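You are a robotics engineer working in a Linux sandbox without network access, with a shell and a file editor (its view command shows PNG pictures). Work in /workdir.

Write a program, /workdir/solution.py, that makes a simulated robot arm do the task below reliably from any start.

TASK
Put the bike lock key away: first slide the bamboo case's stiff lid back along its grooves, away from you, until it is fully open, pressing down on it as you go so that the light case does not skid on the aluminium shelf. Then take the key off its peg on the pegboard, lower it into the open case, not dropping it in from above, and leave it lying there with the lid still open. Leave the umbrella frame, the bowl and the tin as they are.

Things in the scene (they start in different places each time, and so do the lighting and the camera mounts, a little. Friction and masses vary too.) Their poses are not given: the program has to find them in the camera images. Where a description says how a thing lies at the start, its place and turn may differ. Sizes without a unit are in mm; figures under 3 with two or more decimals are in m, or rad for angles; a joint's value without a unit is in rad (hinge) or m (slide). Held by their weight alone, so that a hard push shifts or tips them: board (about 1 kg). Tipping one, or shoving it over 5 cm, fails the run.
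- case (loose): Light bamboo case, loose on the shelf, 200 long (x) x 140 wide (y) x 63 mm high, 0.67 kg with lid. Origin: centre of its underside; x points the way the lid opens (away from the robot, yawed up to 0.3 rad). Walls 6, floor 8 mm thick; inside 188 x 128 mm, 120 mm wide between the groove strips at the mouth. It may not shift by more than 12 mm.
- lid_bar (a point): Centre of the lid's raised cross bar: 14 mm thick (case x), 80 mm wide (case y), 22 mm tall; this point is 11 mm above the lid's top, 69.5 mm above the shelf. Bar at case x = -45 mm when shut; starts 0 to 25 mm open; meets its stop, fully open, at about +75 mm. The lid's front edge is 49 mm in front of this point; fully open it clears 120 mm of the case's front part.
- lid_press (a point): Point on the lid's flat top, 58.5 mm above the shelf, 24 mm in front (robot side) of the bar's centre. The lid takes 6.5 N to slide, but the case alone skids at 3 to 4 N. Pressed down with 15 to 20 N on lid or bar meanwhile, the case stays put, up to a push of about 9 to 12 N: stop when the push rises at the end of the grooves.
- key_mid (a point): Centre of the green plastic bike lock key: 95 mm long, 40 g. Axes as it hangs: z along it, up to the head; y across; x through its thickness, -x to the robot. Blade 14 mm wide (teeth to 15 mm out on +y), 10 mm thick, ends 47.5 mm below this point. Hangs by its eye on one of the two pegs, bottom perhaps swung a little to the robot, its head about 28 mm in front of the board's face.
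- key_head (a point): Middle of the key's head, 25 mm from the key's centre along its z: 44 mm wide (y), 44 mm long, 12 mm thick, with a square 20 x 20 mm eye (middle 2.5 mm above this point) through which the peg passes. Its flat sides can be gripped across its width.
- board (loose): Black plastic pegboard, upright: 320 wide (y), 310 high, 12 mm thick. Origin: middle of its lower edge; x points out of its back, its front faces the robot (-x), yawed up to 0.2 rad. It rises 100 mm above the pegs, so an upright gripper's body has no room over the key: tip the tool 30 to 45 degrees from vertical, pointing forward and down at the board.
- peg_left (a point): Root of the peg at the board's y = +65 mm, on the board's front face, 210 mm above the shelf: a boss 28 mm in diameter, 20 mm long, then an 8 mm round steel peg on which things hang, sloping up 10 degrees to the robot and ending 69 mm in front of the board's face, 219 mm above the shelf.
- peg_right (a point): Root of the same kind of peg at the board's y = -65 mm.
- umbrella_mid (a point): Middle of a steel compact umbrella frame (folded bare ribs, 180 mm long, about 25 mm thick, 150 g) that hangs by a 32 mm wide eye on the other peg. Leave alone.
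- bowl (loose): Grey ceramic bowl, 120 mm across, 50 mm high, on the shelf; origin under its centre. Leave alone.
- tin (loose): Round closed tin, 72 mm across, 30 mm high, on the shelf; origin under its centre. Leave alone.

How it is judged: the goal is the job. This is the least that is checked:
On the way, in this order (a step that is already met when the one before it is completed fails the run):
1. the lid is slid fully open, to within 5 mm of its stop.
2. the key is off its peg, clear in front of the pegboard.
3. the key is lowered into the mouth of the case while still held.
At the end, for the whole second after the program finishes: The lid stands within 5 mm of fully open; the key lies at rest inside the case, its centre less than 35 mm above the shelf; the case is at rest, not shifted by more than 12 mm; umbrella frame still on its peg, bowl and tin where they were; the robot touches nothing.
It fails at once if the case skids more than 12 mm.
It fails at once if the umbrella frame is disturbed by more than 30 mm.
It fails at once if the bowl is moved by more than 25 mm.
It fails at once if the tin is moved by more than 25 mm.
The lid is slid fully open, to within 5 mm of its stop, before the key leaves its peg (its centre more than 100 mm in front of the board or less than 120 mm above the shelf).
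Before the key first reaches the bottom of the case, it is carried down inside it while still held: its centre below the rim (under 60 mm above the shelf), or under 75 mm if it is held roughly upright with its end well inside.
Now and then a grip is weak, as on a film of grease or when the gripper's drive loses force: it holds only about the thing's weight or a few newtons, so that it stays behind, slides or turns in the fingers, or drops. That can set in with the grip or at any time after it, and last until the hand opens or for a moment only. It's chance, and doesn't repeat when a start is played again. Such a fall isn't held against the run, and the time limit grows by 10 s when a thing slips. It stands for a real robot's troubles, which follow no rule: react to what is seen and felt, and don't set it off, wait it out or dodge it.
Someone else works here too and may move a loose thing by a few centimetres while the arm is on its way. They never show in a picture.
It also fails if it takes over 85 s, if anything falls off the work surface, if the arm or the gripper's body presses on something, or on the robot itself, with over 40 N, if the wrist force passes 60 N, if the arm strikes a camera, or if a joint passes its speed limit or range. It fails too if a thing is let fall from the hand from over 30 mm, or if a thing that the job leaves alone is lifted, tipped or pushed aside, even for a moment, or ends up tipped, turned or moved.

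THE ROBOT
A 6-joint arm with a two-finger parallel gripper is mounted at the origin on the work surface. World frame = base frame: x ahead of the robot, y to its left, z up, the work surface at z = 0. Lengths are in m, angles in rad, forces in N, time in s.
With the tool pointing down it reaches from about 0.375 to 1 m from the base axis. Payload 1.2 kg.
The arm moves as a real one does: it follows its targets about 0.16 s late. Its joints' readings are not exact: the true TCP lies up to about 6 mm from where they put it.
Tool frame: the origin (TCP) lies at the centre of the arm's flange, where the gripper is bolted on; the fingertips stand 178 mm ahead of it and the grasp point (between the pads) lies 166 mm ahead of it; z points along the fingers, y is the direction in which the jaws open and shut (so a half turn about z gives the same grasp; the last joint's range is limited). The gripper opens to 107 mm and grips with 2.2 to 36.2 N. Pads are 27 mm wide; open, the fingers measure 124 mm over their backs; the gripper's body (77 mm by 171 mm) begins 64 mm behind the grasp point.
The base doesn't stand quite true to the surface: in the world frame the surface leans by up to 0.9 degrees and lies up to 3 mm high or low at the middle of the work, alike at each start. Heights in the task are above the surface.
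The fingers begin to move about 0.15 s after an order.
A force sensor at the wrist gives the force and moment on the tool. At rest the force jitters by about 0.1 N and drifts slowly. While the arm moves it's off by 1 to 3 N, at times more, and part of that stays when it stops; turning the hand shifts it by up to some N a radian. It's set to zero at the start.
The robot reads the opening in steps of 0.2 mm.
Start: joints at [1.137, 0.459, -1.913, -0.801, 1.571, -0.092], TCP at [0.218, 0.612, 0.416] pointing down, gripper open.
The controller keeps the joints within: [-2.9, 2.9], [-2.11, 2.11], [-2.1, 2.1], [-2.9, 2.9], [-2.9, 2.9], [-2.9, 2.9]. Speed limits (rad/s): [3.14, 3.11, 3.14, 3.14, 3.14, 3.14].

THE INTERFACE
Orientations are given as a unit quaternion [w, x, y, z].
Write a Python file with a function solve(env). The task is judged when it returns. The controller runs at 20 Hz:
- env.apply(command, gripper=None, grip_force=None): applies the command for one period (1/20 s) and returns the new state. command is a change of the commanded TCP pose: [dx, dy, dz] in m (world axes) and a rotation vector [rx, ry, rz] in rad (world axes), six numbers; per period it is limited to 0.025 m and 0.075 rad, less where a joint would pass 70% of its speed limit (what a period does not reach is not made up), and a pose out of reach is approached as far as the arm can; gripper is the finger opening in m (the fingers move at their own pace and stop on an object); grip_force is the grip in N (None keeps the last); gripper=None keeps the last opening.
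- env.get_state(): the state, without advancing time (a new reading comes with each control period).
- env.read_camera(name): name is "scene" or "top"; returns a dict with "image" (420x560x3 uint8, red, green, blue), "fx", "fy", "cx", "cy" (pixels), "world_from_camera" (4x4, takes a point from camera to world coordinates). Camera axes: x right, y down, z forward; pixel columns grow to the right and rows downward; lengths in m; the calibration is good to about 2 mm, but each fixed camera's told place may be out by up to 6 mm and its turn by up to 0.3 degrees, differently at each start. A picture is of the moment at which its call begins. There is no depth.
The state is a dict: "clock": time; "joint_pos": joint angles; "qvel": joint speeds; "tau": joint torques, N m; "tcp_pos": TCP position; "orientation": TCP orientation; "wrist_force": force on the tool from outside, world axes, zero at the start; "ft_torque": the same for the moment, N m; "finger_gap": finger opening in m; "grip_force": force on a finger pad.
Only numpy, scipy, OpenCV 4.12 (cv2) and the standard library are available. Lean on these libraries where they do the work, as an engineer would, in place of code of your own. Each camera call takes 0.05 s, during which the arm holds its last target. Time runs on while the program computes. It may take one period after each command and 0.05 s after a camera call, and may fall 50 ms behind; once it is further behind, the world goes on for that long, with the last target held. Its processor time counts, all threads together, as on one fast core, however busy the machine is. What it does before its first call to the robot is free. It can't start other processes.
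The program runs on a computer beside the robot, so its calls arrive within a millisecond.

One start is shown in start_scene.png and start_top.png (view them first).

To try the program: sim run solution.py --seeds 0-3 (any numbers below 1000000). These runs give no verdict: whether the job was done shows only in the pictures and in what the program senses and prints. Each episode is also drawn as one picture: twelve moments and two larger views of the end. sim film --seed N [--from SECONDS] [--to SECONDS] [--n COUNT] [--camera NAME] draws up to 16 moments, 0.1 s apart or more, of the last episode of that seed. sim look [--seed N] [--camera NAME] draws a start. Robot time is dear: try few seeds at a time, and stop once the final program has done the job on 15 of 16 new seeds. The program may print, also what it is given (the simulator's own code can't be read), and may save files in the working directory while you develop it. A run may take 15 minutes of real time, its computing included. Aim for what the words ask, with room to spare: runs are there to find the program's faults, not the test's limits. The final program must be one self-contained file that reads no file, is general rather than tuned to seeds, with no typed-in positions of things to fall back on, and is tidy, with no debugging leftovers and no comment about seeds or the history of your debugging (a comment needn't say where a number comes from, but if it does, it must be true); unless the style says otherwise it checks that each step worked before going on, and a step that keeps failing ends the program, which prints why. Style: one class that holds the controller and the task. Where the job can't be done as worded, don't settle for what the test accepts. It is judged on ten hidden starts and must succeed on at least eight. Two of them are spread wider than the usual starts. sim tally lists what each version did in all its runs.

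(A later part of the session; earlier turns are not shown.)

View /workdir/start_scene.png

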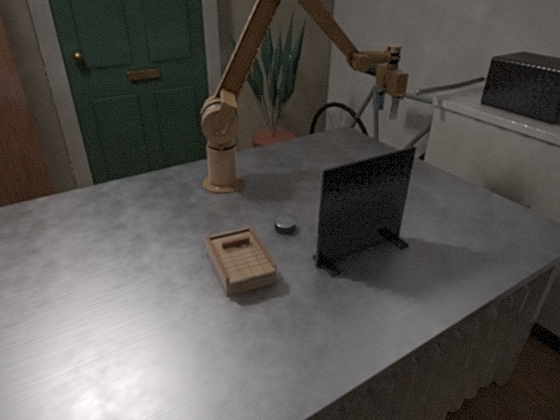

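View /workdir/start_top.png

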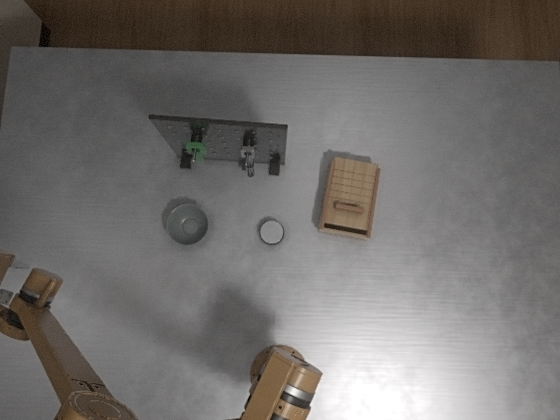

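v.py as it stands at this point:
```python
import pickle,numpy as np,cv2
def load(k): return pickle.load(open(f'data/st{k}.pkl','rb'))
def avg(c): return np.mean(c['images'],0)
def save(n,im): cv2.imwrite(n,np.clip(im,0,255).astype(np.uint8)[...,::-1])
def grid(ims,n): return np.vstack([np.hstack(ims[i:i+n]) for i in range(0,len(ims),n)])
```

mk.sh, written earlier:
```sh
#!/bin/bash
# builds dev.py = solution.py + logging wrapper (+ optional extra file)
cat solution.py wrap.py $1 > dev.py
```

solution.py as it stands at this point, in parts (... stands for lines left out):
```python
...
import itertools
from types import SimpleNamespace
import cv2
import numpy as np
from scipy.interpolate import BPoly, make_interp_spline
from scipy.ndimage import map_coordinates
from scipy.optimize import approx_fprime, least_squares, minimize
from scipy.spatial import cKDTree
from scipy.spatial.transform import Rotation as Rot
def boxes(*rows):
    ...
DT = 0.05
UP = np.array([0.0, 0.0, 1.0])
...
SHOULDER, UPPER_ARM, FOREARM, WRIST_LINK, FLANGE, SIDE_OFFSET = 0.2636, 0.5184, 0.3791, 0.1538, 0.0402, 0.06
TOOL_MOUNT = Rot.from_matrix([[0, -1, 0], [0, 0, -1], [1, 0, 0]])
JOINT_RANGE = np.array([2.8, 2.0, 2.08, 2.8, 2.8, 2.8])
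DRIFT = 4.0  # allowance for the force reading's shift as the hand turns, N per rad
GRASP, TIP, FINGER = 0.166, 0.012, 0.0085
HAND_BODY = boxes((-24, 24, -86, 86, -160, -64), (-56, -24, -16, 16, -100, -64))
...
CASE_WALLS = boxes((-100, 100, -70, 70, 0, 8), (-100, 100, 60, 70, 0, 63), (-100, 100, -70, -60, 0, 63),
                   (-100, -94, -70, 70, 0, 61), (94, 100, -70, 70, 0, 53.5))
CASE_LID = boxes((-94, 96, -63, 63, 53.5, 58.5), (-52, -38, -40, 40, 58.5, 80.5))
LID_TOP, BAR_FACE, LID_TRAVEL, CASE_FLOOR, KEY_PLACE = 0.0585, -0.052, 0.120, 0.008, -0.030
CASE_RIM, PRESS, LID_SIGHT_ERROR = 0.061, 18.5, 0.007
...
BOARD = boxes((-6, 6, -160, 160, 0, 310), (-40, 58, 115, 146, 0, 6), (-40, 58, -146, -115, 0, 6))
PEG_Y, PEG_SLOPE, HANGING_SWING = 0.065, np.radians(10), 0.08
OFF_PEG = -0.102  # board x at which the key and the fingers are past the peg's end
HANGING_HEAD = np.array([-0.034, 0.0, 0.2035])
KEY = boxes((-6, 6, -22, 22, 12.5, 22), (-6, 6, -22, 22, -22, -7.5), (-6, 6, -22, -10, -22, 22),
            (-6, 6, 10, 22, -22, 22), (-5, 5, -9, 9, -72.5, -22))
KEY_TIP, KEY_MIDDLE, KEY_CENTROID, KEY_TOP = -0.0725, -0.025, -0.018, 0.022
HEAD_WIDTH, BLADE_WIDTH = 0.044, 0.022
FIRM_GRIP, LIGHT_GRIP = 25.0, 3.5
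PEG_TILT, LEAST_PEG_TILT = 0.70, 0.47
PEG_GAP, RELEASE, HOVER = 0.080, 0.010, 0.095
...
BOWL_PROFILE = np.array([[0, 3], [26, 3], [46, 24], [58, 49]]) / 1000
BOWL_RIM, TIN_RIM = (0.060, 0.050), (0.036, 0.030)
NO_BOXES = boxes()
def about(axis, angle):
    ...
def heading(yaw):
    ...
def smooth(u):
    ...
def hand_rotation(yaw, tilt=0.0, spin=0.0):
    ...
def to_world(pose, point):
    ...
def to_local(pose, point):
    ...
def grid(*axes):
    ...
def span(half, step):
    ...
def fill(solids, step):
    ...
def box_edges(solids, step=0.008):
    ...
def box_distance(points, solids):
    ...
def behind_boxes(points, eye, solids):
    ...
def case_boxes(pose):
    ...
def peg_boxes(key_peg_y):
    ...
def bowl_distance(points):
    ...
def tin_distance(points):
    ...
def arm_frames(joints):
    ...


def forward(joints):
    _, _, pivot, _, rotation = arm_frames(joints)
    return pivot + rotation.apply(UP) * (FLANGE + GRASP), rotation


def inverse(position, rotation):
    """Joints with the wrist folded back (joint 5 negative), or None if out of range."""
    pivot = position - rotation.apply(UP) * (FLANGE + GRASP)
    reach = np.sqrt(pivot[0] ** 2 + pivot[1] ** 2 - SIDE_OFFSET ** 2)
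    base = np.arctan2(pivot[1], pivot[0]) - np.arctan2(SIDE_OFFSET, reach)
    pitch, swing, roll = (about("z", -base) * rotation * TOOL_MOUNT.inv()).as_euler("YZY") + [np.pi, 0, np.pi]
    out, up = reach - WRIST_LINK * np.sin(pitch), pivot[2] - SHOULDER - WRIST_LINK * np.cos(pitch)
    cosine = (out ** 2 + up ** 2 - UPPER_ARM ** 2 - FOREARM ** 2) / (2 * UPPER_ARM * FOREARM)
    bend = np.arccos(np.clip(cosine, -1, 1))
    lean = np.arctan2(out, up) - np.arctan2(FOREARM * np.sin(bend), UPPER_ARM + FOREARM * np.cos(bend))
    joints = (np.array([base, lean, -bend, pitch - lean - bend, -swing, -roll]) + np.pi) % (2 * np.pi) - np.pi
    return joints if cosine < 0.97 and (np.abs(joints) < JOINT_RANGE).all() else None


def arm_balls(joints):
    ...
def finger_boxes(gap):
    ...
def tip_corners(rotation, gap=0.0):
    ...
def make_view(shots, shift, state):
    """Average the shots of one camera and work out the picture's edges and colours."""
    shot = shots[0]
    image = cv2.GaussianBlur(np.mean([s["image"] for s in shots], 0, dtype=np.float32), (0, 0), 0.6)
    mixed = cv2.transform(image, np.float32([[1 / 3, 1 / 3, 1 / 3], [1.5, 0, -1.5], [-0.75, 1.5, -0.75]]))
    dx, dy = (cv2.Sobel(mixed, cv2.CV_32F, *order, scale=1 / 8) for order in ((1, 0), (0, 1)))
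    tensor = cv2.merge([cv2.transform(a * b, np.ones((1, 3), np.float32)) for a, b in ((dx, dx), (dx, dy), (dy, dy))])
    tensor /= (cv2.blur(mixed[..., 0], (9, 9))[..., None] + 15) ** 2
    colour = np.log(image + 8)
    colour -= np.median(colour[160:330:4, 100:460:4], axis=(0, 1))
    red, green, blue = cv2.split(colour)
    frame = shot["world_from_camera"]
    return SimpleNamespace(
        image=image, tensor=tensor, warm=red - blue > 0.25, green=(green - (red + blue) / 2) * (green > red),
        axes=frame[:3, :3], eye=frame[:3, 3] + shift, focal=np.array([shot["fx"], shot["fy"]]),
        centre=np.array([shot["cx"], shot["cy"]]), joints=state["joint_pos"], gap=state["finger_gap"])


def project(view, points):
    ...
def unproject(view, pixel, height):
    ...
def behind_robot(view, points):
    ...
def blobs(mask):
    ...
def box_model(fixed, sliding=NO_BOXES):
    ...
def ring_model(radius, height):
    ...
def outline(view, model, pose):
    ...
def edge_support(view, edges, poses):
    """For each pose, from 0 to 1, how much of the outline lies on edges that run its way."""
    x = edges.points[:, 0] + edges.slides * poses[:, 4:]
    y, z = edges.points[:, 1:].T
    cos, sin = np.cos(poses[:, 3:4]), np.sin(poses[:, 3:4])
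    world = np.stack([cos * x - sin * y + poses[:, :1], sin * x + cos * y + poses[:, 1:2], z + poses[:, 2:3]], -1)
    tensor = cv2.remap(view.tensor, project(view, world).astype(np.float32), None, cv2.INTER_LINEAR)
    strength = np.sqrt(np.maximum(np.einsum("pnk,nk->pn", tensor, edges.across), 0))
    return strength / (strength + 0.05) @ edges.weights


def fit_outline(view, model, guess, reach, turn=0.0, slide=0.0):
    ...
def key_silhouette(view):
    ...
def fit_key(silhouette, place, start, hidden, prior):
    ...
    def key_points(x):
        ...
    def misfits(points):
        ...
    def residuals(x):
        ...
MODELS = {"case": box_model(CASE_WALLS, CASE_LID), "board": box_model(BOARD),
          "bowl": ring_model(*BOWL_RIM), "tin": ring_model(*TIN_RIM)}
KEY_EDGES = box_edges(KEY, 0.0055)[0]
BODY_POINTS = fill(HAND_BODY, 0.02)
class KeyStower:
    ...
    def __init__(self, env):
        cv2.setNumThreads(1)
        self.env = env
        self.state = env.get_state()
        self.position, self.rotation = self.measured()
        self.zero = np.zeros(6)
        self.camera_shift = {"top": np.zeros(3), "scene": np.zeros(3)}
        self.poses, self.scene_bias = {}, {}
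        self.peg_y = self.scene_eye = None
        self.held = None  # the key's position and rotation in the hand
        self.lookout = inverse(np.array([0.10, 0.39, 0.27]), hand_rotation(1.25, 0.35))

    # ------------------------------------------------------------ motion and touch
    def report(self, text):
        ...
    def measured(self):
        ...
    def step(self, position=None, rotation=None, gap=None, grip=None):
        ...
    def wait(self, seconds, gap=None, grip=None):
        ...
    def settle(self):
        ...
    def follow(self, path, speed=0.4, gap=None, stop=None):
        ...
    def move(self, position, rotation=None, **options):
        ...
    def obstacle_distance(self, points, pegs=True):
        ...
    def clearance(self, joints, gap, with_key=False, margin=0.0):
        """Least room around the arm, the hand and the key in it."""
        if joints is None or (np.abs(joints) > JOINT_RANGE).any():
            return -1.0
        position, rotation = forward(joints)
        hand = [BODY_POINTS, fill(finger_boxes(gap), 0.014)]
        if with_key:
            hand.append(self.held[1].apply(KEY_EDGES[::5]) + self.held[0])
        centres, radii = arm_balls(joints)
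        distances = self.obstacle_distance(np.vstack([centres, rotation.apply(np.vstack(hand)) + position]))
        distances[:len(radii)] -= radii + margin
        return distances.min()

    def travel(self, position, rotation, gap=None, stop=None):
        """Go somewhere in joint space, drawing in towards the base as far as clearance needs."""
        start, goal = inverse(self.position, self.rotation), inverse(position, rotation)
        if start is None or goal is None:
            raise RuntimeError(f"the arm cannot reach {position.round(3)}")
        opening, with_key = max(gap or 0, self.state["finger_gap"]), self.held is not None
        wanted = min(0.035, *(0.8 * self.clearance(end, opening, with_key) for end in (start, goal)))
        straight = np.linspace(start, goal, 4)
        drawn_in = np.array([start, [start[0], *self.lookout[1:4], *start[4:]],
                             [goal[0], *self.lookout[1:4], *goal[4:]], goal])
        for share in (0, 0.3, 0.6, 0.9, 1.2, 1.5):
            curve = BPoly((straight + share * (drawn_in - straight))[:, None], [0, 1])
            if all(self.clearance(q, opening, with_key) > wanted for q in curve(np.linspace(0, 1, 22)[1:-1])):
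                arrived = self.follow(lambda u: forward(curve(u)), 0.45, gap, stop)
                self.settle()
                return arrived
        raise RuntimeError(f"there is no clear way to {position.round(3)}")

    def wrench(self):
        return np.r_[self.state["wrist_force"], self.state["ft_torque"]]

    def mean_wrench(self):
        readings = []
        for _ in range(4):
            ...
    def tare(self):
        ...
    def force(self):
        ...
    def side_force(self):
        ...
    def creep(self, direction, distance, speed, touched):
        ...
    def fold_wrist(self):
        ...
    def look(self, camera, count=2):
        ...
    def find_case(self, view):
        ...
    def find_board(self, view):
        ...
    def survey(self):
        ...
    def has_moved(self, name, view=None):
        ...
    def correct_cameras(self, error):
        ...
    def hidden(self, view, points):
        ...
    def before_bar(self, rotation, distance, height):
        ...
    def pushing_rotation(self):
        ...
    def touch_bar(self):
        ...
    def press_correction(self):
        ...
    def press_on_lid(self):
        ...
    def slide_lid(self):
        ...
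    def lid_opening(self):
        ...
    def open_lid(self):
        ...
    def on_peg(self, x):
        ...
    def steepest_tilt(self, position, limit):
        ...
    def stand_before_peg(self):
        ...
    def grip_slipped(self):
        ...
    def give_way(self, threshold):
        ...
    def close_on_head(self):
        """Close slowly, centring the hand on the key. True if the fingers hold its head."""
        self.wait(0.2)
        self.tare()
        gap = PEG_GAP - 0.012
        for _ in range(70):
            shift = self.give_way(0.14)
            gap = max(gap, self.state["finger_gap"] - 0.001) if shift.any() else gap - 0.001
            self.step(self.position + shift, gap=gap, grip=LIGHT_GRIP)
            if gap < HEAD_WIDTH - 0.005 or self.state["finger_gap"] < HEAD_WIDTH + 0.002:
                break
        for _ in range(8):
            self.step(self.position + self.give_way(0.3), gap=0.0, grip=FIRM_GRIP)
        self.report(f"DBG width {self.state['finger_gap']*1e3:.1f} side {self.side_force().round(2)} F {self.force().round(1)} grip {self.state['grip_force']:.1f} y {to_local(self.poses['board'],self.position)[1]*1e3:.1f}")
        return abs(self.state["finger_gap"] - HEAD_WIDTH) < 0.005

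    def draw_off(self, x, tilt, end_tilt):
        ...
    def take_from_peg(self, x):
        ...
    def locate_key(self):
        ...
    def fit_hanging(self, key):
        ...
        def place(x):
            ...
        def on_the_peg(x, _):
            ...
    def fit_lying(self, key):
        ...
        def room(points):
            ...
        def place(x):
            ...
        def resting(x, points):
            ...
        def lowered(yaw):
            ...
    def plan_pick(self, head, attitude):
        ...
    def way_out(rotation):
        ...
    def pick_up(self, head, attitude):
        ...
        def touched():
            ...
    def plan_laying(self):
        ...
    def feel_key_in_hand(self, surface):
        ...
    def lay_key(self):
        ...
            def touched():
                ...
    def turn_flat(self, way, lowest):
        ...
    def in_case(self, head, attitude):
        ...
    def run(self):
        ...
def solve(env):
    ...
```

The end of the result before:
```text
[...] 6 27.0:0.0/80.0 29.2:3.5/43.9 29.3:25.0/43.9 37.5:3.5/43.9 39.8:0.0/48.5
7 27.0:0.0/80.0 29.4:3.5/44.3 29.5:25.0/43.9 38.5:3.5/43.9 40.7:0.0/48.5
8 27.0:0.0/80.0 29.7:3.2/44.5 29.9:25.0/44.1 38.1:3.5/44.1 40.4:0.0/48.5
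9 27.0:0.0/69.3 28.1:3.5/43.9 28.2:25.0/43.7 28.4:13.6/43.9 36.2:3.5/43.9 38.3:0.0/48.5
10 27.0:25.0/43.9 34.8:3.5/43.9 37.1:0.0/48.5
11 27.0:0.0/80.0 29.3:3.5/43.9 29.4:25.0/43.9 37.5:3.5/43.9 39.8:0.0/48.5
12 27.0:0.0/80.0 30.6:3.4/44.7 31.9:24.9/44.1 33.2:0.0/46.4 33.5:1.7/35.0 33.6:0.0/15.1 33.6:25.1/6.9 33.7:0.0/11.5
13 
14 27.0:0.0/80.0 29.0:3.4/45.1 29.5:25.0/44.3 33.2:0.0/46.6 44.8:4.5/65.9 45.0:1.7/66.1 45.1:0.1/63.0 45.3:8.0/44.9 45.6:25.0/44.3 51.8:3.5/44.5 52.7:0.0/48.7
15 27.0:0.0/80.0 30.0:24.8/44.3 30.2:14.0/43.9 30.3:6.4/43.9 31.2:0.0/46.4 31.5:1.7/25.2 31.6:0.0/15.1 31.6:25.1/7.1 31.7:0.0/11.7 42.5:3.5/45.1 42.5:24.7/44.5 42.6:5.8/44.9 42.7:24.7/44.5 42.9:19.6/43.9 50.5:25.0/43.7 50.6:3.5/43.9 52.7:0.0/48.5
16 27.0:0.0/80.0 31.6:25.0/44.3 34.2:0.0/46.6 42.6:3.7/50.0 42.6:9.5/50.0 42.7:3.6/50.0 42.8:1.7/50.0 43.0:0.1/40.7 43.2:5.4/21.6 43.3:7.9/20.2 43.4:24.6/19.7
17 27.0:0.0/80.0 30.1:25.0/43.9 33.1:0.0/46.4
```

```bash
cd /workdir; python3 - <<'E'
exec(open('ed.py').read())
between("    def travel(self","    def wrench(self",'''    def plan_route(self, start, goal, gap):
        """A curve in joint space that draws in towards the base as far as clearance needs."""
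        with_key = self.held is not None
        wanted = min(0.035, *(0.8 * self.clearance(end, gap, with_key) for end in (start, goal)))
        straight = np.linspace(start, goal, 4)
        best_room, best = 0.004, None
        for share, posture in itertools.product((0, 0.3, 0.6, 0.9, 1.2, 1.5), (self.lookout, self.tucked)):
            drawn_in = np.array([start, [start[0], *posture[1:4], *start[4:]], [goal[0], *posture[1:4], *goal[4:]], goal])
            curve = BPoly((straight + share * (drawn_in - straight))[:, None], [0, 1])
            room = np.inf
            for joints in curve(np.linspace(0, 1, 22)[1:-1]):
                room = min(room, self.clearance(joints, gap, with_key))
                if room < min(best_room, wanted):
                    break
            if room >= wanted:
                return curve
            if room > best_room:
                best_room, best = room, curve
        if best is None:
            raise RuntimeError("there is no clear way for the arm")
        return best

    def travel(self, position, rotation, gap=None, stop=None):
        """Go somewhere round the obstacles and come to rest. False if stop() cut it short."""
        start, goal = inverse(self.position, self.rotation, slack=0.03), inverse(position, rotation)
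        if start is None or goal is None:
            raise RuntimeError(f"the arm cannot reach {position.round(3)}")
        curve = self.plan_route(start, goal, max(gap or 0, self.state["finger_gap"]))
        arrived = self.follow(lambda u: forward(curve(u)), 0.45, gap, stop)
        self.settle()
        return arrived

''')
rep("def inverse(position, rotation):","def inverse(position, rotation, slack=0.0):")
rep("(np.abs(joints) < JOINT_RANGE).all()","(np.abs(joints) < JOINT_RANGE + slack).all()")
rep("(np.abs(joints) > JOINT_RANGE).any()","(np.abs(joints) > JOINT_RANGE + 0.015).any()")
rep("hand_rotation(1.25, 0.35))\n","hand_rotation(1.25, 0.35))\n        self.tucked = inverse(np.array([0.31, 0.0, 0.24]), hand_rotation(0.0))\n")
rep('''        for _ in range(8):
            self.step(self.position + self.give_way(0.3), gap=0.0, grip=FIRM_GRIP)
''','''        for grip in np.linspace(LIGHT_GRIP, FIRM_GRIP, 10):
            self.step(self.position + self.give_way(0.3), gap=0.0, grip=grip)
''')
done()
E
cat > mc.py <<'E'
from solution import *
import time,sys
class Env:
    def get_state(s): return dict(orientation=[0,1,0,0],tcp_pos=np.zeros(3),clock=0,finger_gap=.044)
L=[((.46,-.256,.27),(.554,.183,0),1,(.424,.231),(.408,-.006)),((.452,-.208,-.24),(.55,.119,-.09),-1,(.377,.219),(.389,-.008)),((.408,-.314,.05),(.504,.281,.1),-1,(.322,.209),(.422,.008)),
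((.593,-.261,-.25),(.613,.291,.136),1,(.413,.253),(.44,.05)),((.549,-.282,-.28),(.64,.151,.175),-1,(.415,.189),(.407,.023)),((.487,-.139,.225),(.541,.147,-.02),-1,(.406,.239),(.405,.074)),((.453,-.152,-.3),(.625,.26,0),-1,(.399,.192),(.398,.065))]
rng=np.random.default_rng(0);res=[]
k=KeyStower(Env());k.report=lambda t:0
print(k.tucked)
for c,b,side,bw,tn in L:
    k.poses=dict(case=np.array([*c[:2],0,c[2],.12]),board=np.array([*b[:2],0,b[2],0]),bowl=np.array([*bw,0,0,0]),tin=np.array([*tn,0,0,0]));k.peg_y=side*.065
    n=0
    while n<14:
        a=k.on_peg(-.09);u=rng.uniform()**2;p=a+(k.poses['case'][:3]-a)*u+rng.normal(0,.035,3);p[2]=.006
        att=Rot.from_euler('ZY',[rng.uniform(-np.pi,np.pi),np.pi/2]);head=p+att.apply([0,0,.025])
        if k.obstacle_distance(att.apply(KEY_EDGES)+head).min()<0 or to_local(k.poses['board'],p)[0]>0: continue
        n+=1;k.held=None;t=time.time()
        try:
            st='pick';pos,rot,gap=k.plan_pick(head,att);tp=time.time()-t
            ab=inverse(pos+k.way_out(rot),rot);st='route in';k.plan_route(k.lookout,ab,gap)
            y=rot.apply([0,1,0]);y*=np.sign(y@att.apply([0,1,0]));sq=Rot.align_vectors([y],[att.apply([0,1,0])])[0]
            k.held=rot.inv().apply(sq.apply(head-pos))*[1,0,1],rot.inv()*sq*att
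            st='lay';r,way,low=k.plan_laying();st='route out';k.plan_route(ab,inverse(way[0]+HOVER*UP,r),.044);st='ok'
        except RuntimeError: pass
        res.append(st)
        if st!='ok':print(st,to_local(k.poses['board'],p).round(3),round(att.as_euler('ZYZ')[0],1),round(time.time()-t,1))
import collections;print(collections.Counter(res))
E
python3 mc.py
```

```text
[-0.19477764  0.42451602 -2.01639802  2.27147494 -1.57079633 -0.19477764]
route in [-0.022 -0.218  0.006] -0.5 0.1
pick [-0.05   0.033  0.006] -1.5 0.1
pick [-0.053 -0.012  0.006] 1.3 0.1
pick [-0.07   0.024  0.006] 0.6 0.1
pick [-0.129 -0.086  0.006] 2.6 0.1
pick [-0.085 -0.137  0.006] -1.0 0.1
pick [-0.085 -0.036  0.006] 3.0 0.1
pick [-0.056 -0.078  0.006] 1.6 0.1
pick [-0.067 -0.032  0.006] -0.8 0.1
pick [-0.082 -0.096  0.006] -1.3 0.1
pick [-0.11  -0.023  0.006] 2.5 0.1
pick [-0.08  -0.021  0.006] -0.9 0.1
pick [-0.083  0.047  0.006] 2.0 0.1
pick [-0.082 -0.01   0.006] 1.8 0.1
pick [-0.067  0.037  0.006] -1.8 0.1
pick [-0.091 -0.032  0.006] 2.3 0.1
pick [-0.041 -0.026  0.006] -1.9 0.1
pick [-0.124 -0.134  0.006] -2.9 0.1
pick [-0.08  -0.078  0.006] 0.9 0.1
pick [-0.059 -0.073  0.006] 1.7 0.1
pick [-0.077 -0.029  0.006] 2.3 0.1
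Counter({'ok': 77, 'pick': 20, 'route in': 1})
```

```bash
cd /workdir; ./mk.sh; sim run dev.py --seeds 20-29 > out.txt;  grep -v -e "DBG case" -e "DBG bo" -e "DBG tin" -e "DBG top" -e "DBG scene" -e drawn -e printed -e lateral -e "DBG flat" out.txt | cut -c1-130
```

```text
seed 20: ran (46.21 s, 1.76 s of it while the program computed)
  peaks (forces smoothed over 0.04 s; joint_speed as a share of its limit): {'wrist_N': 23.01, 'joint_speed': 0.37}
      5.0 s  case at [ 0.446 -0.248  0.     0.021  0.002], board at [0.537 0.304 0.    0.074 0.   ]
     14.8 s  DBG touch error -2.8 -1.3 tilt [ 0. -0. -1.]
     19.8 s  DBG slid 108.3 of 117.8 push [7.7 7.8 7.8 7.7] 10.0 F [-8.6 -0.3 17.5]
     23.9 s  the lid is open to its stop
     28.5 s  DBG width 44.1 side [-0.    0.05 -0.  ] F [ 0.1 -0.1  0.1] grip 25.0 y 65.0
     30.7 s  DBG off peg, peak 0.38 tilts 0.70 0.70
     36.8 s  DBG contact early -2.4 final [ 24.2   0.5 -44.1] F [-0.1 -0.4  2.8] [ 0.24 -1.51  0.  ]
     43.9 s  DBG hang inf None lie 0.28 [ 0.43  -0.255  0.012] [-0.02  1.58  0.01]
     43.9 s  the key lies in the open case
    log 21
seed 21: ran (9.04 s, 1.84 s of it while the program computed)
  peaks (forces smoothed over 0.04 s; joint_speed as a share of its limit): {'wrist_N': 0.4, 'joint_speed': 0.37}
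    Stopped: the case, or the board with the key on it, is not to be seen
    log 18
seed 22: ran (46.43 s, 1.98 s of it while the program computed)
  peaks (forces smoothed over 0.04 s; joint_speed as a share of its limit): {'wrist_N': 23.43, 'joint_speed': 0.37}
      5.0 s  case at [ 0.54  -0.206  0.     0.089  0.011], board at [ 0.64   0.158 -0.    -0.184  0.   ]
     15.6 s  DBG touch error -0.7 -2.3 tilt [ 0. -0. -1.]
     21.5 s  DBG slid 107.3 of 108.9 push [7.9 7.9 7.9 7.8] 10.3 F [-8.6 -1.1 18.2]
     24.8 s  the lid is open to its stop
     29.5 s  DBG width 43.9 side [-0.04  0.02 -0.04] F [-0.1 -0.3 -0.1] grip 25.0 y -65.0
     31.6 s  DBG off peg, peak 0.33 tilts 0.70 0.70
     36.9 s  DBG contact early -4.3 final [ 24.2   2.2 -44.1] F [ 1.9 -0.1  3.1] [ 1.19 -0.37  0.  ]
     44.0 s  DBG hang inf None lie 0.24 [ 0.531 -0.206  0.011] [0.05 1.58 0.01]
     44.0 s  the key lies in the open case
    log 19
seed 23: ran (46.73 s, 1.88 s of it while the program computed)
  peaks (forces smoothed over 0.04 s; joint_speed as a share of its limit): {'wrist_N': 23.56, 'joint_speed': 0.37}
      5.0 s  case at [ 0.473 -0.197  0.    -0.238  0.02 ], board at [0.59  0.241 0.    0.073 0.   ]
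     14.8 s  DBG touch error -6.1 -1.8 tilt [ 0. -0. -1.]
     20.9 s  DBG slid 102.6 of 100.1 push [7.7 7.7 7.6 7.7] 9.9 F [-8.8  1.8 18.4]
     25.1 s  the lid is open to its stop
     29.8 s  DBG width 43.9 side [-0.02  0.13 -0.01] F [ 0.1 -0.2 -0.2] grip 25.0 y 65.0
     31.9 s  DBG off peg, peak 0.34 tilts 0.70 0.70
     37.4 s  DBG contact early -1.5 final [ 23.6  -5.7 -44.1] F [ 2.  -0.9  4.4] [ 0.89 -0.56  0.  ]
     44.4 s  DBG hang inf None lie 0.24 [ 0.461 -0.198  0.011] [-0.29  1.58  0.01]
     44.4 s  the key lies in the open case
    log 20
seed 24: ran (48.68 s, 1.93 s of it while the program computed)
  peaks (forces smoothed over 0.04 s; joint_speed as a share of its limit): {'wrist_N': 23.64, 'joint_speed': 0.37}
      5.0 s  case at [ 0.448 -0.279  0.     0.006  0.014], board at [0.52  0.26  0.    0.091 0.   ]
     15.9 s  DBG touch error 1.7 -1.3 tilt [ 0.  0. -1.]
     21.6 s  DBG slid 104.5 of 106.3 push [7.8 7.8 7.8 7.7] 10.1 F [-8.8 -0.3 17.9]
     25.7 s  the lid is open to its stop
     30.6 s  DBG width 43.9 side [-0.13 -0.08 -0.12] F [ 0.2 -0.1 -0.2] grip 25.0 y 63.8
     32.8 s  DBG off peg, peak 0.33 tilts 0.70 0.70
     38.8 s  DBG contact early -0.8 final [ 24.3   0.1 -44.1] F [ 1.1 -0.4  3.2] [ 1.19 -0.45  0.  ]
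     46.2 s  DBG hang inf None lie 0.28 [ 0.444 -0.278  0.012] [-0.02  1.57  0.  ]
     46.2 s  the key lies in the open case
    log 22
seed 25: ran (49.11 s, 1.71 s of it while the program computed)
  peaks (forces smoothed over 0.04 s; joint_speed as a share of its limit): {'wrist_N': 23.61, 'joint_speed': 0.41}
      5.0 s  case at [ 0.434 -0.205  0.    -0.072  0.001], board at [ 0.487  0.22   0.    -0.147  0.   ]
     16.6 s  DBG touch error -0.1 -1.3 tilt [ 0.  0. -1.]
     22.8 s  DBG slid 118.6 of 119.1 push [7.6 7.7 7.8 7.8 7.6] 10.0 F [-9.   0.2 18.1]
     26.9 s  the case has been moved by 8 mm
     26.9 s  the lid is open to its stop
     31.9 s  DBG width 43.7 side [-0.04  0.02 -0.03] F [-0.1 -0.  -0.3] grip 25.0 y -63.8
     34.1 s  DBG off peg, peak 0.37 tilts 0.66 0.66
     39.5 s  DBG contact early -1.6 final [ 26.4  -2.2 -46. ] F [ 1.7 -0.6  4.3] [ 1.55 -0.82  0.  ]
     46.8 s  DBG hang inf None lie 0.55 [ 0.433 -0.21   0.013] [-0.12  1.59  0.06]
     46.8 s  the key lies in the open case
    log 24
seed 26: ran (49.36 s, 1.76 s of it while the program computed)
  peaks (forces smoothed over 0.04 s; joint_speed as a share of its limit): {'wrist_N': 22.74, 'joint_speed': 0.37}
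      5.0 s  case at [ 0.506 -0.337  0.     0.129  0.017], board at [0.645 0.185 0.    0.016 0.   ]
     16.8 s  DBG touch error 8.5 -1.9 tilt [ 0. -0. -1.]
     22.3 s  DBG slid 98.2 of 102.6 push [7.8 7.7 7.8 7.7] 9.8 F [-8.1 -0.6 18.2]
     25.8 s  the lid is open to its stop
     25.8 s  the board has been moved by 8 mm
     31.5 s  DBG width 44.1 side [-0.21 -0.05 -0.18] F [-0.1  0.2 -0.2] grip 25.0 y -67.4
     33.7 s  DBG off peg, peak 0.45 tilts 0.70 0.70
     39.2 s  DBG contact early -0.5 final [ 24.    3.1 -44.1] F [ 0.7 -0.3  2.7] [-0.05 -1.06  0.  ]
     47.1 s  DBG hang inf None lie 0.23 [ 0.508 -0.337  0.011] [ 0.09  1.58 -0.  ]
     47.1 s  the key lies in the open case
    log 25
seed 27: ran (44.79 s, 1.64 s of it while the program computed)
  peaks (forces smoothed over 0.04 s; joint_speed as a share of its limit): {'wrist_N': 23.75, 'joint_speed': 0.37}
      5.0 s  case at [ 0.447 -0.145  0.    -0.108  0.026], board at [ 0.629  0.162  0.    -0.073  0.   ]
     14.3 s  DBG touch error -8.2 -1.7 tilt [ 0. -0. -1.]
     20.1 s  DBG slid 95.5 of 93.5 push [7.7 7.8 7.7 7.7] 9.6 F [-7.9  0.4 17.5]
     23.8 s  the lid is open to its stop
     28.4 s  DBG width 43.7 side [-0.02  0.11 -0.02] F [ 0.2  0.2 -0.1] grip 25.0 y 65.0
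     30.5 s  DBG off peg, peak 0.34 tilts 0.70 0.70
     35.6 s  DBG contact early 0.3 final [ 24.1  -2.6 -44.1] F [ 2.4 -1.2  4.8] [ 1.54 -0.7   0.  ]
     42.5 s  DBG hang inf None lie 0.28 [ 0.435 -0.14   0.012] [-0.14  1.59  0.01]
     42.5 s  the key lies in the open case
    log 23
seed 28: ran (50.57 s, 1.67 s of it while the program computed)
  peaks (forces smoothed over 0.04 s; joint_speed as a share of its limit): {'wrist_N': 22.66, 'joint_speed': 0.37}
      5.0 s  case at [ 0.66  -0.053  0.    -0.279 -0.004], board at [0.553 0.38  0.    0.014 0.   ]
     17.5 s  DBG touch error 7.5 -4.2 tilt [ 0.14 -0.04 -0.99]
     23.4 s  DBG slid 118.0 of 123.7 push [5.  5.1 5.3 5. ] 6.7 F [-7.2  2.4 17.9]
     27.6 s  the case has been moved by 11 mm
     27.6 s  the lid is open to its stop
     32.5 s  DBG width 43.9 side [-0.29  0.03 -0.24] F [ 0.1  0.1 -0.2] grip 25.0 y -66.2
     34.7 s  DBG off peg, peak 0.46 tilts 0.70 0.70
     40.9 s  DBG contact early -7.7 final [ 23.3  -6.8 -44.1] F [ 2.8 -0.8  5.6] [ 2.16 -0.39  0.  ]
     48.2 s  DBG hang inf None lie 0.28 [ 0.674 -0.054  0.009] [-0.29  1.57  0.  ]
     48.2 s  the key lies in the open case
    log 26
seed 29: ran (45.96 s, 1.81 s of it while the program computed)
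  peaks (forces smoothed over 0.04 s; joint_speed as a share of its limit): {'wrist_N': 22.93, 'joint_speed': 0.37}
      5.0 s  case at [ 0.479 -0.195  0.    -0.129  0.002], board at [ 0.606  0.164  0.    -0.192  0.   ]
     14.7 s  DBG touch error -6.1 -1.7 tilt [ 0. -0. -1.]
     20.6 s  DBG slid 115.6 of 118.2 push [7.7 7.8 7.8 7.8] 9.8 F [-8.   1.  17.8]
     24.3 s  the lid is open to its stop
     29.1 s  DBG width 43.7 side [-0.21 -0.01 -0.17] F [ 0.1  0.2 -0.4] grip 25.0 y 63.8
     31.2 s  DBG off peg, peak 0.39 tilts 0.70 0.70
     36.5 s  DBG contact early 1.9 final [ 24.1  -3.1 -44.1] F [ 0.8 -0.6  1.9] [ 0.75 -0.27  0.  ]
     43.6 s  DBG hang inf None lie 0.23 [ 0.467 -0.191  0.011] [-0.17  1.58  0.  ]
     43.6 s  the key lies in the open case
    log 27
10 run
```

```bash
cd /workdir; cat > dv.py <<'E'
import sys,pickle,numpy as np,cv2
from solution import *
from v import save,grid as G
def groups(k):
    log,pics=pickle.load(open(f'data/run{k}.pkl','rb'));g=[]
    for n,s,c in pics:
        if g and g[-1][0]==n and g[-1][1]['clock']==s['clock']: g[-1][2].append(c)
        else: g.append((n,s,[c]))
    return g
def V(g): return make_view(g[2][:3],np.zeros(3),g[1])
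def draw(v,name,pose,f=5,h=55,gain=1.4):
    o=outline(v,MODELS[name],pose);uv=project(v,to_world(pose,o.points+np.outer(o.slides,[pose[4],0,0])));c=((uv.max(0)+uv.min(0))/2).astype(int)
    M=np.array([[f,0,-f*(c[0]-h)],[0,f,-f*(c[1]-h)]],float)
    im=np.clip(cv2.warpAffine(v.image,M,(2*h*f,2*h*f),flags=cv2.INTER_CUBIC)*gain,0,255).astype(np.uint8)
    for u in (uv-c+h)*f: cv2.circle(im,tuple(np.round(u).astype(int)),1,(0,255,255),-1)
    return im
class Env:
    def get_state(s): return dict(orientation=[0,1,0,0],tcp_pos=np.zeros(3),clock=0,finger_gap=.044)
K=KeyStower(Env())
E
python3 -c "
from dv import *
g=groups(18);v=V(g[0]);print(K.find_case(v),K.find_board(v),blobs(v.warm))
save('z2.png',np.hstack([v.image,np.dstack([v.warm*255,np.clip(v.green*700,0,255),v.warm*0]),V(g[1]).image]))
o=[]
for k in (21,24,26):
    g=groups(k);v=V(g[0]);p,s=K.find_case(v);w=V(g[1]);q,s2=fit_outline(w,MODELS['case'],p,.028,0,.005);print(p,s,q,s2);o+=[draw(v,'case',p),draw(w,'case',q)]
save('z.png',G(o[::2]+o[1::2],3))
"; grep -A22 -e "seed 2[568]: ran" out.txt | grep -e "DBG case" -e "DBG board" -e "DBG top" -e "DBG scene" -e seed
```

View /workdir/z2.png

View /workdir/z.png

```text
(array([ 0.49955328, -0.27565506,  0.        , -0.25312229,  0.01466044]), np.float64(0.6341904863750771)) (None, 0, None) [(np.int32(7889), array([455.87628343,  41.71377868])), (np.int32(1), array([494.,   3.])), (np.int32(169), array([441.55621302,  22.24260355])), (np.int32(6), array([402.66666667,  22.16666667])), (np.int32(1627), array([61.91886908, 46.14751076])), (np.int32(3757), array([378.82885281, 198.88501464])), (np.int32(6202), array([ 44.06981619, 371.1889713 ])), (np.int32(159), array([108.86163522, 341.01886792])), (np.int32(3307), array([282.84306018, 388.63259752]))]
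[ 0.44551184 -0.24811438  0.          0.02142388  0.00217491] 0.6046389207368402 [ 0.44609513 -0.24712227  0.          0.00650552  0.00850963] 0.6501354848747418
[ 0.43428485 -0.205113    0.         -0.07242863  0.00093588] 0.6093138760050275 [ 0.4387978  -0.20973234  0.         -0.08083507  0.0057597 ] 0.608246620978752
[ 0.65994699 -0.05335445  0.         -0.27884697 -0.00368561] 0.6583542040510837 [ 0.66542616 -0.0556766   0.         -0.28616304  0.00729862] 0.534656091256183
seed 25: ran (49.11 s, 1.71 s of it while the program computed)
     10.9 s  DBG case [0. 0. 0. 0. 0.] 0.60 0.60
     15.2 s  DBG case [ 1.3 -0.7  0.  -4.   0. ] 0.59 0.59
     26.9 s  DBG case [ 7.6 -0.5  0.  -9.2  0. ] 0.60 0.60
     26.9 s  DBG top [-7.   0.5  0.   4.9 -1.4] 118.6 0.63
     26.9 s  DBG scene [-8.4  0.4  0.  -0.   9.4] 129.4 0.61
     26.9 s  DBG board [ 0.7 -0.9  0.   3.4  0. ] 0.55 0.55
     36.5 s  DBG case [ 0.   0.1  0.  -0.   0. ] 0.60 0.60
     46.8 s  DBG case [ 0.  -0.1  0.   0.9  0. ] 0.60 0.60
     46.8 s  DBG board [-0.1  0.2  0.  -0.7  0. ] 0.56 0.56
seed 26: ran (49.36 s, 1.76 s of it while the program computed)
     10.0 s  DBG case [ 0.5 -0.1  0.  -2.8  0. ] 0.71 0.71
     15.4 s  DBG case [ 0.6 -0.4  0.  -1.5  0. ] 0.69 0.69
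     25.8 s  DBG case [  5.    0.4   0.  -10.3   0. ] 0.69 0.69
     25.8 s  DBG top [ 4.6 -0.2  0.  -3.3 -2.2] 117.8 0.60
     25.8 s  DBG scene [  3.9   0.3   0.  -10.1   1.6] 121.6 0.69
     25.8 s  DBG board [-5.3  6.2  0.  -7.3  0. ] 0.62 0.62
     26.9 s  DBG board [ 0.7 -1.1  0.  -0.5  0. ] 0.62 0.62
     36.2 s  DBG case [ 5.2 -0.4  0.  -8.6  0. ] 0.70 0.70
     47.1 s  DBG case [ 5.3  0.4  0.  -9.6  0. ] 0.70 0.70
     47.1 s  DBG board [ 3.2 -3.1  0.   1.   0. ] 0.62 0.62
seed 28: ran (50.57 s, 1.67 s of it while the program computed)
     10.6 s  DBG case [-0.1 -0.2  0.   1.3  0. ] 0.49 0.49
     15.8 s  DBG case [ 0.8 -0.2  0.  -4.6  0. ] 0.48 0.48
     27.6 s  DBG case [ 9.9 -3.5  0.  -3.7  0. ] 0.54 0.54
     27.6 s  DBG top [-4.3  2.1  0.   9.2  2.1] 122.1 0.68
     27.6 s  DBG scene [-5.5  1.9  0.   2.6  7.1] 127.1 0.55
     27.6 s  DBG board [ 1.5 -1.3  0.  -1.9  0. ] 0.58 0.58
     37.5 s  DBG case [ 0.3 -0.2  0.   0.2  0. ] 0.54 0.54
     48.2 s  DBG case [-0.6 -0.2  0.  -0.6  0. ] 0.55 0.55
     48.2 s  DBG board [0. 0. 0. 0. 0.] 0.58 0.58
```

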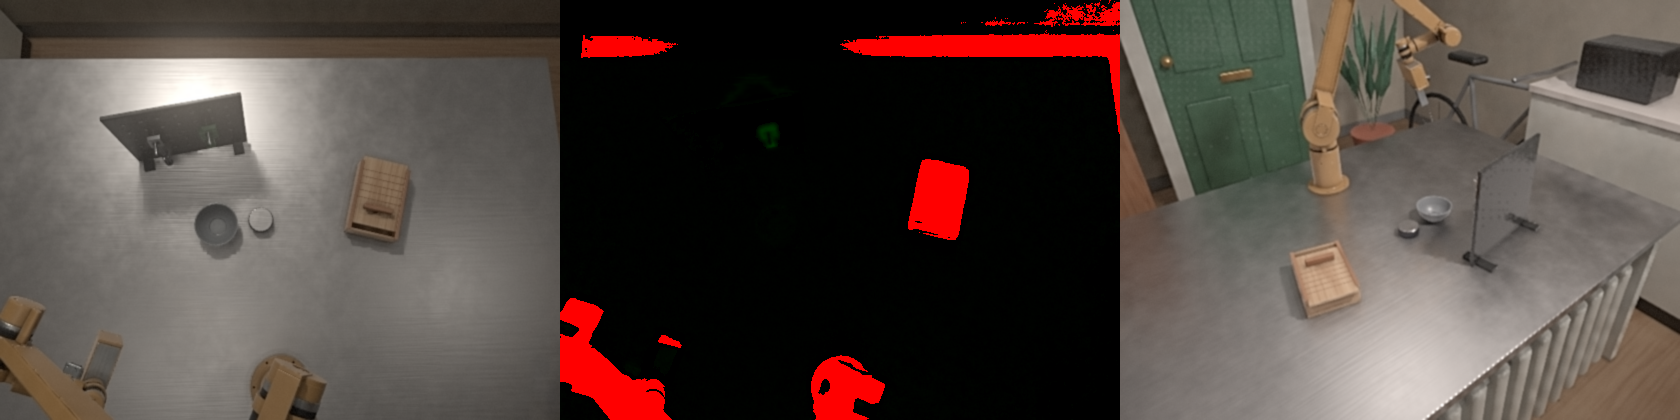

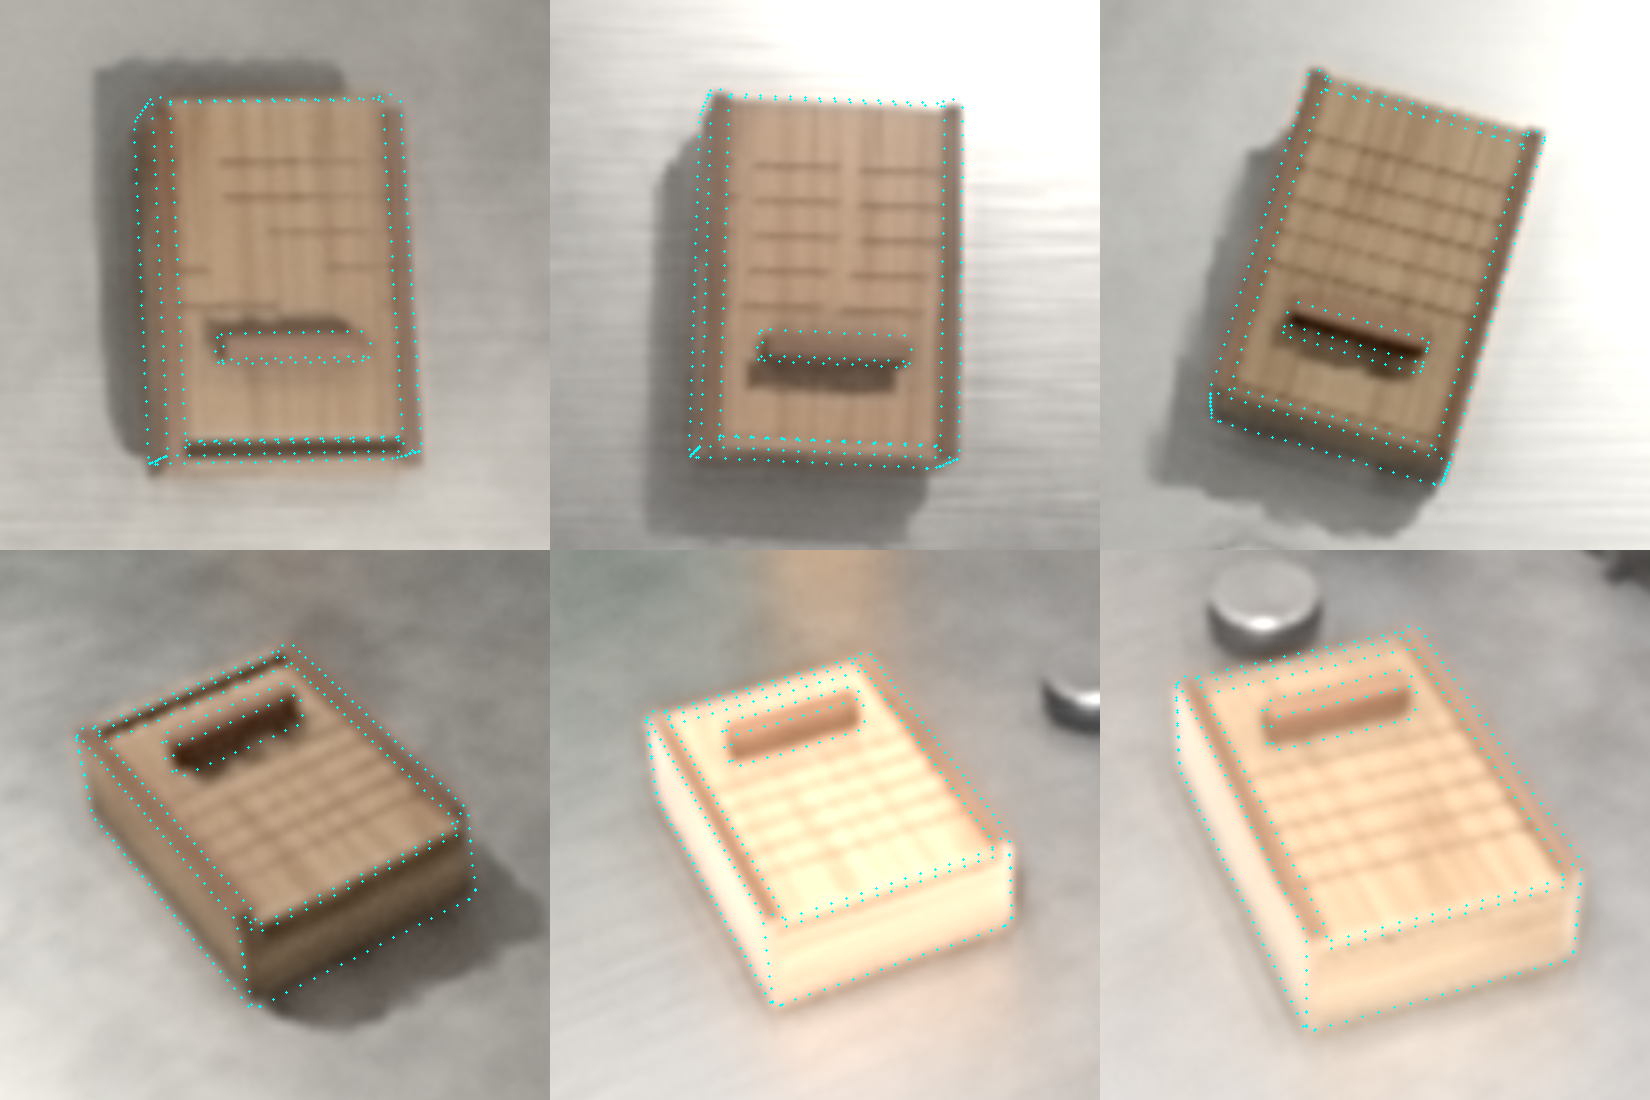

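```bash
cd /workdir; cat > tune.py <<'E'
from dv import *
import solution as S
from multiprocessing import Pool
np.set_printoptions(precision=1,suppress=True,linewidth=200)
T={1:98.6,5:110.5,4:103.9,2:116.0,3:103.9,8:117.6,6:94.1,9:111.4,7:96.8,10:100.8,11:106.1,12:115.3,16:110.1,14:116.9,17:102.6,21:108.3,19:107.3,20:102.6,22:104.5,24:118.6,25:98.2,23:95.5,26:118.0,27:115.6}
D=[]
cv2.setNumThreads(1)
for k,sl in T.items():
    g=groups(k);s0=(118.6-sl)/1e3;t=V(g[0]);p,_=K.find_case(t);p[4]=s0
    sc=V(g[1]);q,_=fit_outline(sc,MODELS['case'],p,.028)
    t2=V([x for x in g if x[0]=='top'][1]);s2=V([x for x in g if x[0]=='scene' and x[1]['clock']>22][0])
    o=np.array([0,0,0,0,.12-s0]);D+=[(t,p),(sc,q),(t2,p+o),(s2,q+o)]
names='fwh lidrear lidbot lidw rearh fwx strip lidfront'.split()
def model(g):
    fwh,lr,lb,lw,rh,fx,st,lf=g
    return box_model(boxes((-100,100,-70,70,0,8),(-100,100,st,70,0,63),(-100,100,-70,-st,0,63),(-100,fx,-70,70,0,fwh),(94,100,-70,70,0,rh)),boxes((lf,lr,-lw,lw,lb,58.5),(-52,-38,-40,40,58.5,80.5)))
def ev(g):
    m=model(g);return np.mean([fit_outline(v,m,p,.004)[1] for v,p in D])
if __name__=='__main__':
  g=np.array([61,96,53.5,63,53.5,-94,60,-94.])
  with Pool(4) as P:
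    for i in range(8):
        ds=np.array([-8,-6,-4,-2,0,2,4,6]);r=P.map(ev,[g+np.eye(8)[i]*d for d in ds]);print(names[i],g[i]+ds,np.array(r)*1000)
        if i<5:g[i]+=ds[np.argmax(r)]
  print(g)
E
time python3 tune.py
```

```text
fwh [53. 55. 57. 59. 61. 63. 65. 67.] [629.6 631.6 632.9 634.7 634.7 637.5 635.1 632.6]
lidrear [ 88.  90.  92.  94.  96.  98. 100. 102.] [611.6 619.6 627.4 634.  637.5 638.3 637.  633.3]
lidbot [45.5 47.5 49.5 51.5 53.5 55.5 57.5 59.5] [631.2 633.  635.1 637.4 638.3 638.4 638.9 640.4]
lidw [55. 57. 59. 61. 63. 65. 67. 69.] [587.3 612.7 626.6 639.3 640.4 638.8 632.7 626.1]
rearh [45.5 47.5 49.5 51.5 53.5 55.5 57.5 59.5] [638.3 638.9 639.5 640.  640.4 640.8 640.7 641.4]
fwx [-102. -100.  -98.  -96.  -94.  -92.  -90.  -88.] [636.  637.5 637.9 638.5 641.4 639.9 637.1 632.7]
strip [52. 54. 56. 58. 60. 62. 64. 66.] [598.6 613.2 633.5 642.1 641.4 638.4 634.9 628.9]
lidfront [-102. -100.  -98.  -96.  -94.  -92.  -90.  -88.] [628.7 634.7 639.4 641.5 641.4 639.6 635.4 628.1]
[ 63.   98.   59.5  63.   59.5 -94.   60.  -94. ]

real	0m34.133s
user	1m16.489s
sys	0m1.405s
```

```bash
cd /workdir; cat > tune2.py <<'E'
from tune import *
import tune
from multiprocessing import Pool
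src=open('solution.py').read()
def ev2(cfg):
    blur,sat,chroma,g=cfg
    ns={};exec(src.replace("(0, 0), 0.6)",f"(0, 0), {blur})").replace("strength + 0.05",f"strength + {sat}").replace("[1.5, 0, -1.5], [-0.75, 1.5, -0.75]",f"[{chroma},0,-{chroma}],[-{chroma/2},{chroma},-{chroma/2}]"),ns)
    m=model(g);E=[]
    for i,(k,sl) in enumerate(T.items()):
        f=[];
        for j in range(4):
            v,p=D[4*i+j];v=ns['make_view'](RAW[4*i+j][2][:3],np.zeros(3),RAW[4*i+j][1])
            q,_=ns['fit_outline'](v,m,p,.008,0,.015);f.append(((q-p)[:3]@heading(p[3]),q[4]-p[4]))
        f=np.array(f)*1e3
        E.append([*f[:,1],f[2,0]-f[0,0],f[3,0]-f[1,0],f[2].sum()-f[0].sum(),f[3].sum()-f[1].sum()])
    E=np.array(E);return f"{cfg}\n   mean {E.mean(0)} sd {E.std(0)} max {abs(E).max(0)}"
RAW=[]
for k in T:
    g=groups(k);RAW+=[g[0],g[1],[x for x in g if x[0]=='top'][1],[x for x in g if x[0]=='scene' and x[1]['clock']>22][0]]
A=(63,98,53.5,63,53.5,-94,60,-94);B=(63,98,55.5,63,55.5,-94,59,-94);C=(63,100,53.5,63,53.5,-94,60,-94)
with Pool(4) as P:
    for r in P.map(ev2,[(.6,.05,1.5,(61,96,53.5,63,53.5,-94,60,-94)),(.6,.05,1.5,A),(.6,.05,1.5,B),(.6,.05,1.5,C),(.2,.05,1.5,A),(.2,.1,1.5,A),(.2,.025,1.5,A),(.2,.05,3,A),(.2,.05,.7,A),(.2,.025,3,A),(.2,.012,1.5,A),(.2,.025,1.5,C)]):print(r)
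E
time python3 tune2.py
```

```text
(0.6, 0.05, 1.5, (61, 96, 53.5, 63, 53.5, -94, 60, -94))
   mean [-1.   2.6 -0.1  2.1 -1.1  1.1 -0.2  0.6] sd [3.5 2.9 2.3 4.3 2.9 3.8 2.5 1.3] max [10.3  8.4  6.5  8.7  8.7 11.6 10.6  2.9]
(0.6, 0.05, 1.5, (63, 98, 53.5, 63, 53.5, -94, 60, -94))
   mean [-1.8  1.4 -0.3  0.5 -1.3  1.8  0.3  0.9] sd [3.1 2.8 2.2 3.1 2.8 2.8 2.8 1.1] max [ 9.9  6.3  5.9  6.7  9.   8.6 10.1  3.5]
(0.6, 0.05, 1.5, (63, 98, 55.5, 63, 55.5, -94, 59, -94))
   mean [-1.7  1.4 -0.4  0.6 -1.1  1.5  0.1  0.7] sd [3.1 3.1 2.  3.5 2.8 2.9 2.6 1.1] max [ 9.9  6.4  3.8  8.   8.6 11.7 10.1  2.9]
(0.6, 0.05, 1.5, (63, 100, 53.5, 63, 53.5, -94, 60, -94))
   mean [-2.7  0.  -0.6 -0.8 -1.1  1.7  1.   0.9] sd [3.8 3.1 2.3 3.3 3.  2.3 3.  1.1] max [13.9  7.   6.4  8.7  8.7  5.9 10.4  3.3]
(0.2, 0.05, 1.5, (63, 98, 53.5, 63, 53.5, -94, 60, -94))
   mean [-0.2  0.9 -0.1 -0.  -0.6  1.5 -0.6  0.6] sd [2.8 2.6 2.3 3.3 2.2 3.  1.3 1.1] max [ 7.3  5.6  6.2  7.1  7.8 10.7  4.3  2.9]
(0.2, 0.1, 1.5, (63, 98, 53.5, 63, 53.5, -94, 60, -94))
   mean [-1.3  0.6 -0.2 -0.3 -1.4  1.8 -0.3  0.9] sd [3.4 2.9 2.1 3.9 3.2 3.1 1.4 1. ] max [10.   6.2  6.2  7.4  8.8 11.4  3.9  3.1]
(0.2, 0.025, 1.5, (63, 98, 53.5, 63, 53.5, -94, 60, -94))
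   mean [-0.   1.   0.2  0.3 -0.9  1.4 -0.7  0.7] sd [2.9 2.5 2.2 3.2 2.1 2.9 1.3 1.2] max [ 7.   5.4  6.4  8.2  7.5 10.3  4.   2.7]
(0.2, 0.05, 3, (63, 98, 53.5, 63, 53.5, -94, 60, -94))
   mean [-0.9  1.8  0.2  1.  -0.6  1.8  0.4  1. ] sd [2.8 1.9 1.5 2.4 2.  1.9 2.4 1.2] max [ 9.8  4.9  3.5  7.   7.8  5.6 10.   4.1]
(0.2, 0.05, 0.7, (63, 98, 53.5, 63, 53.5, -94, 60, -94))
   mean [-0.9  0.5 -0.1 -1.3 -1.5  2.4 -0.6  0.5] sd [3.7 3.3 2.4 3.9 3.4 3.4 1.3 1.1] max [10.1  6.2  6.6  8.5  9.  11.7  3.9  2.2]
(0.2, 0.025, 3, (63, 98, 53.5, 63, 53.5, -94, 60, -94))
   mean [-0.1  1.4  0.2  1.  -0.4  1.6 -0.1  1.2] sd [2.  2.3 1.9 3.  1.4 2.5 1.6 1.2] max [3.6 6.1 4.4 8.6 5.1 6.  3.7 3.8]
(0.2, 0.012, 1.5, (63, 98, 53.5, 63, 53.5, -94, 60, -94))
   mean [ 0.2  1.7  0.6  0.7 -0.9  1.7 -0.5  0.7] sd [2.4 2.7 2.3 3.3 1.9 3.  1.2 1.8] max [ 4.5  8.   6.4  8.   5.5 10.2  3.8  6.7]
(0.2, 0.025, 1.5, (63, 100, 53.5, 63, 53.5, -94, 60, -94))
   mean [-0.5 -0.   0.1 -0.2 -0.8  1.4 -0.2  1.2] sd [2.  2.9 2.3 3.2 1.8 3.  2.1 1.3] max [ 4.9  6.1  7.2  7.7  5.8 11.1  7.3  4. ]

real	0m26.502s
user	0m43.784s
sys	0m5.538s
```

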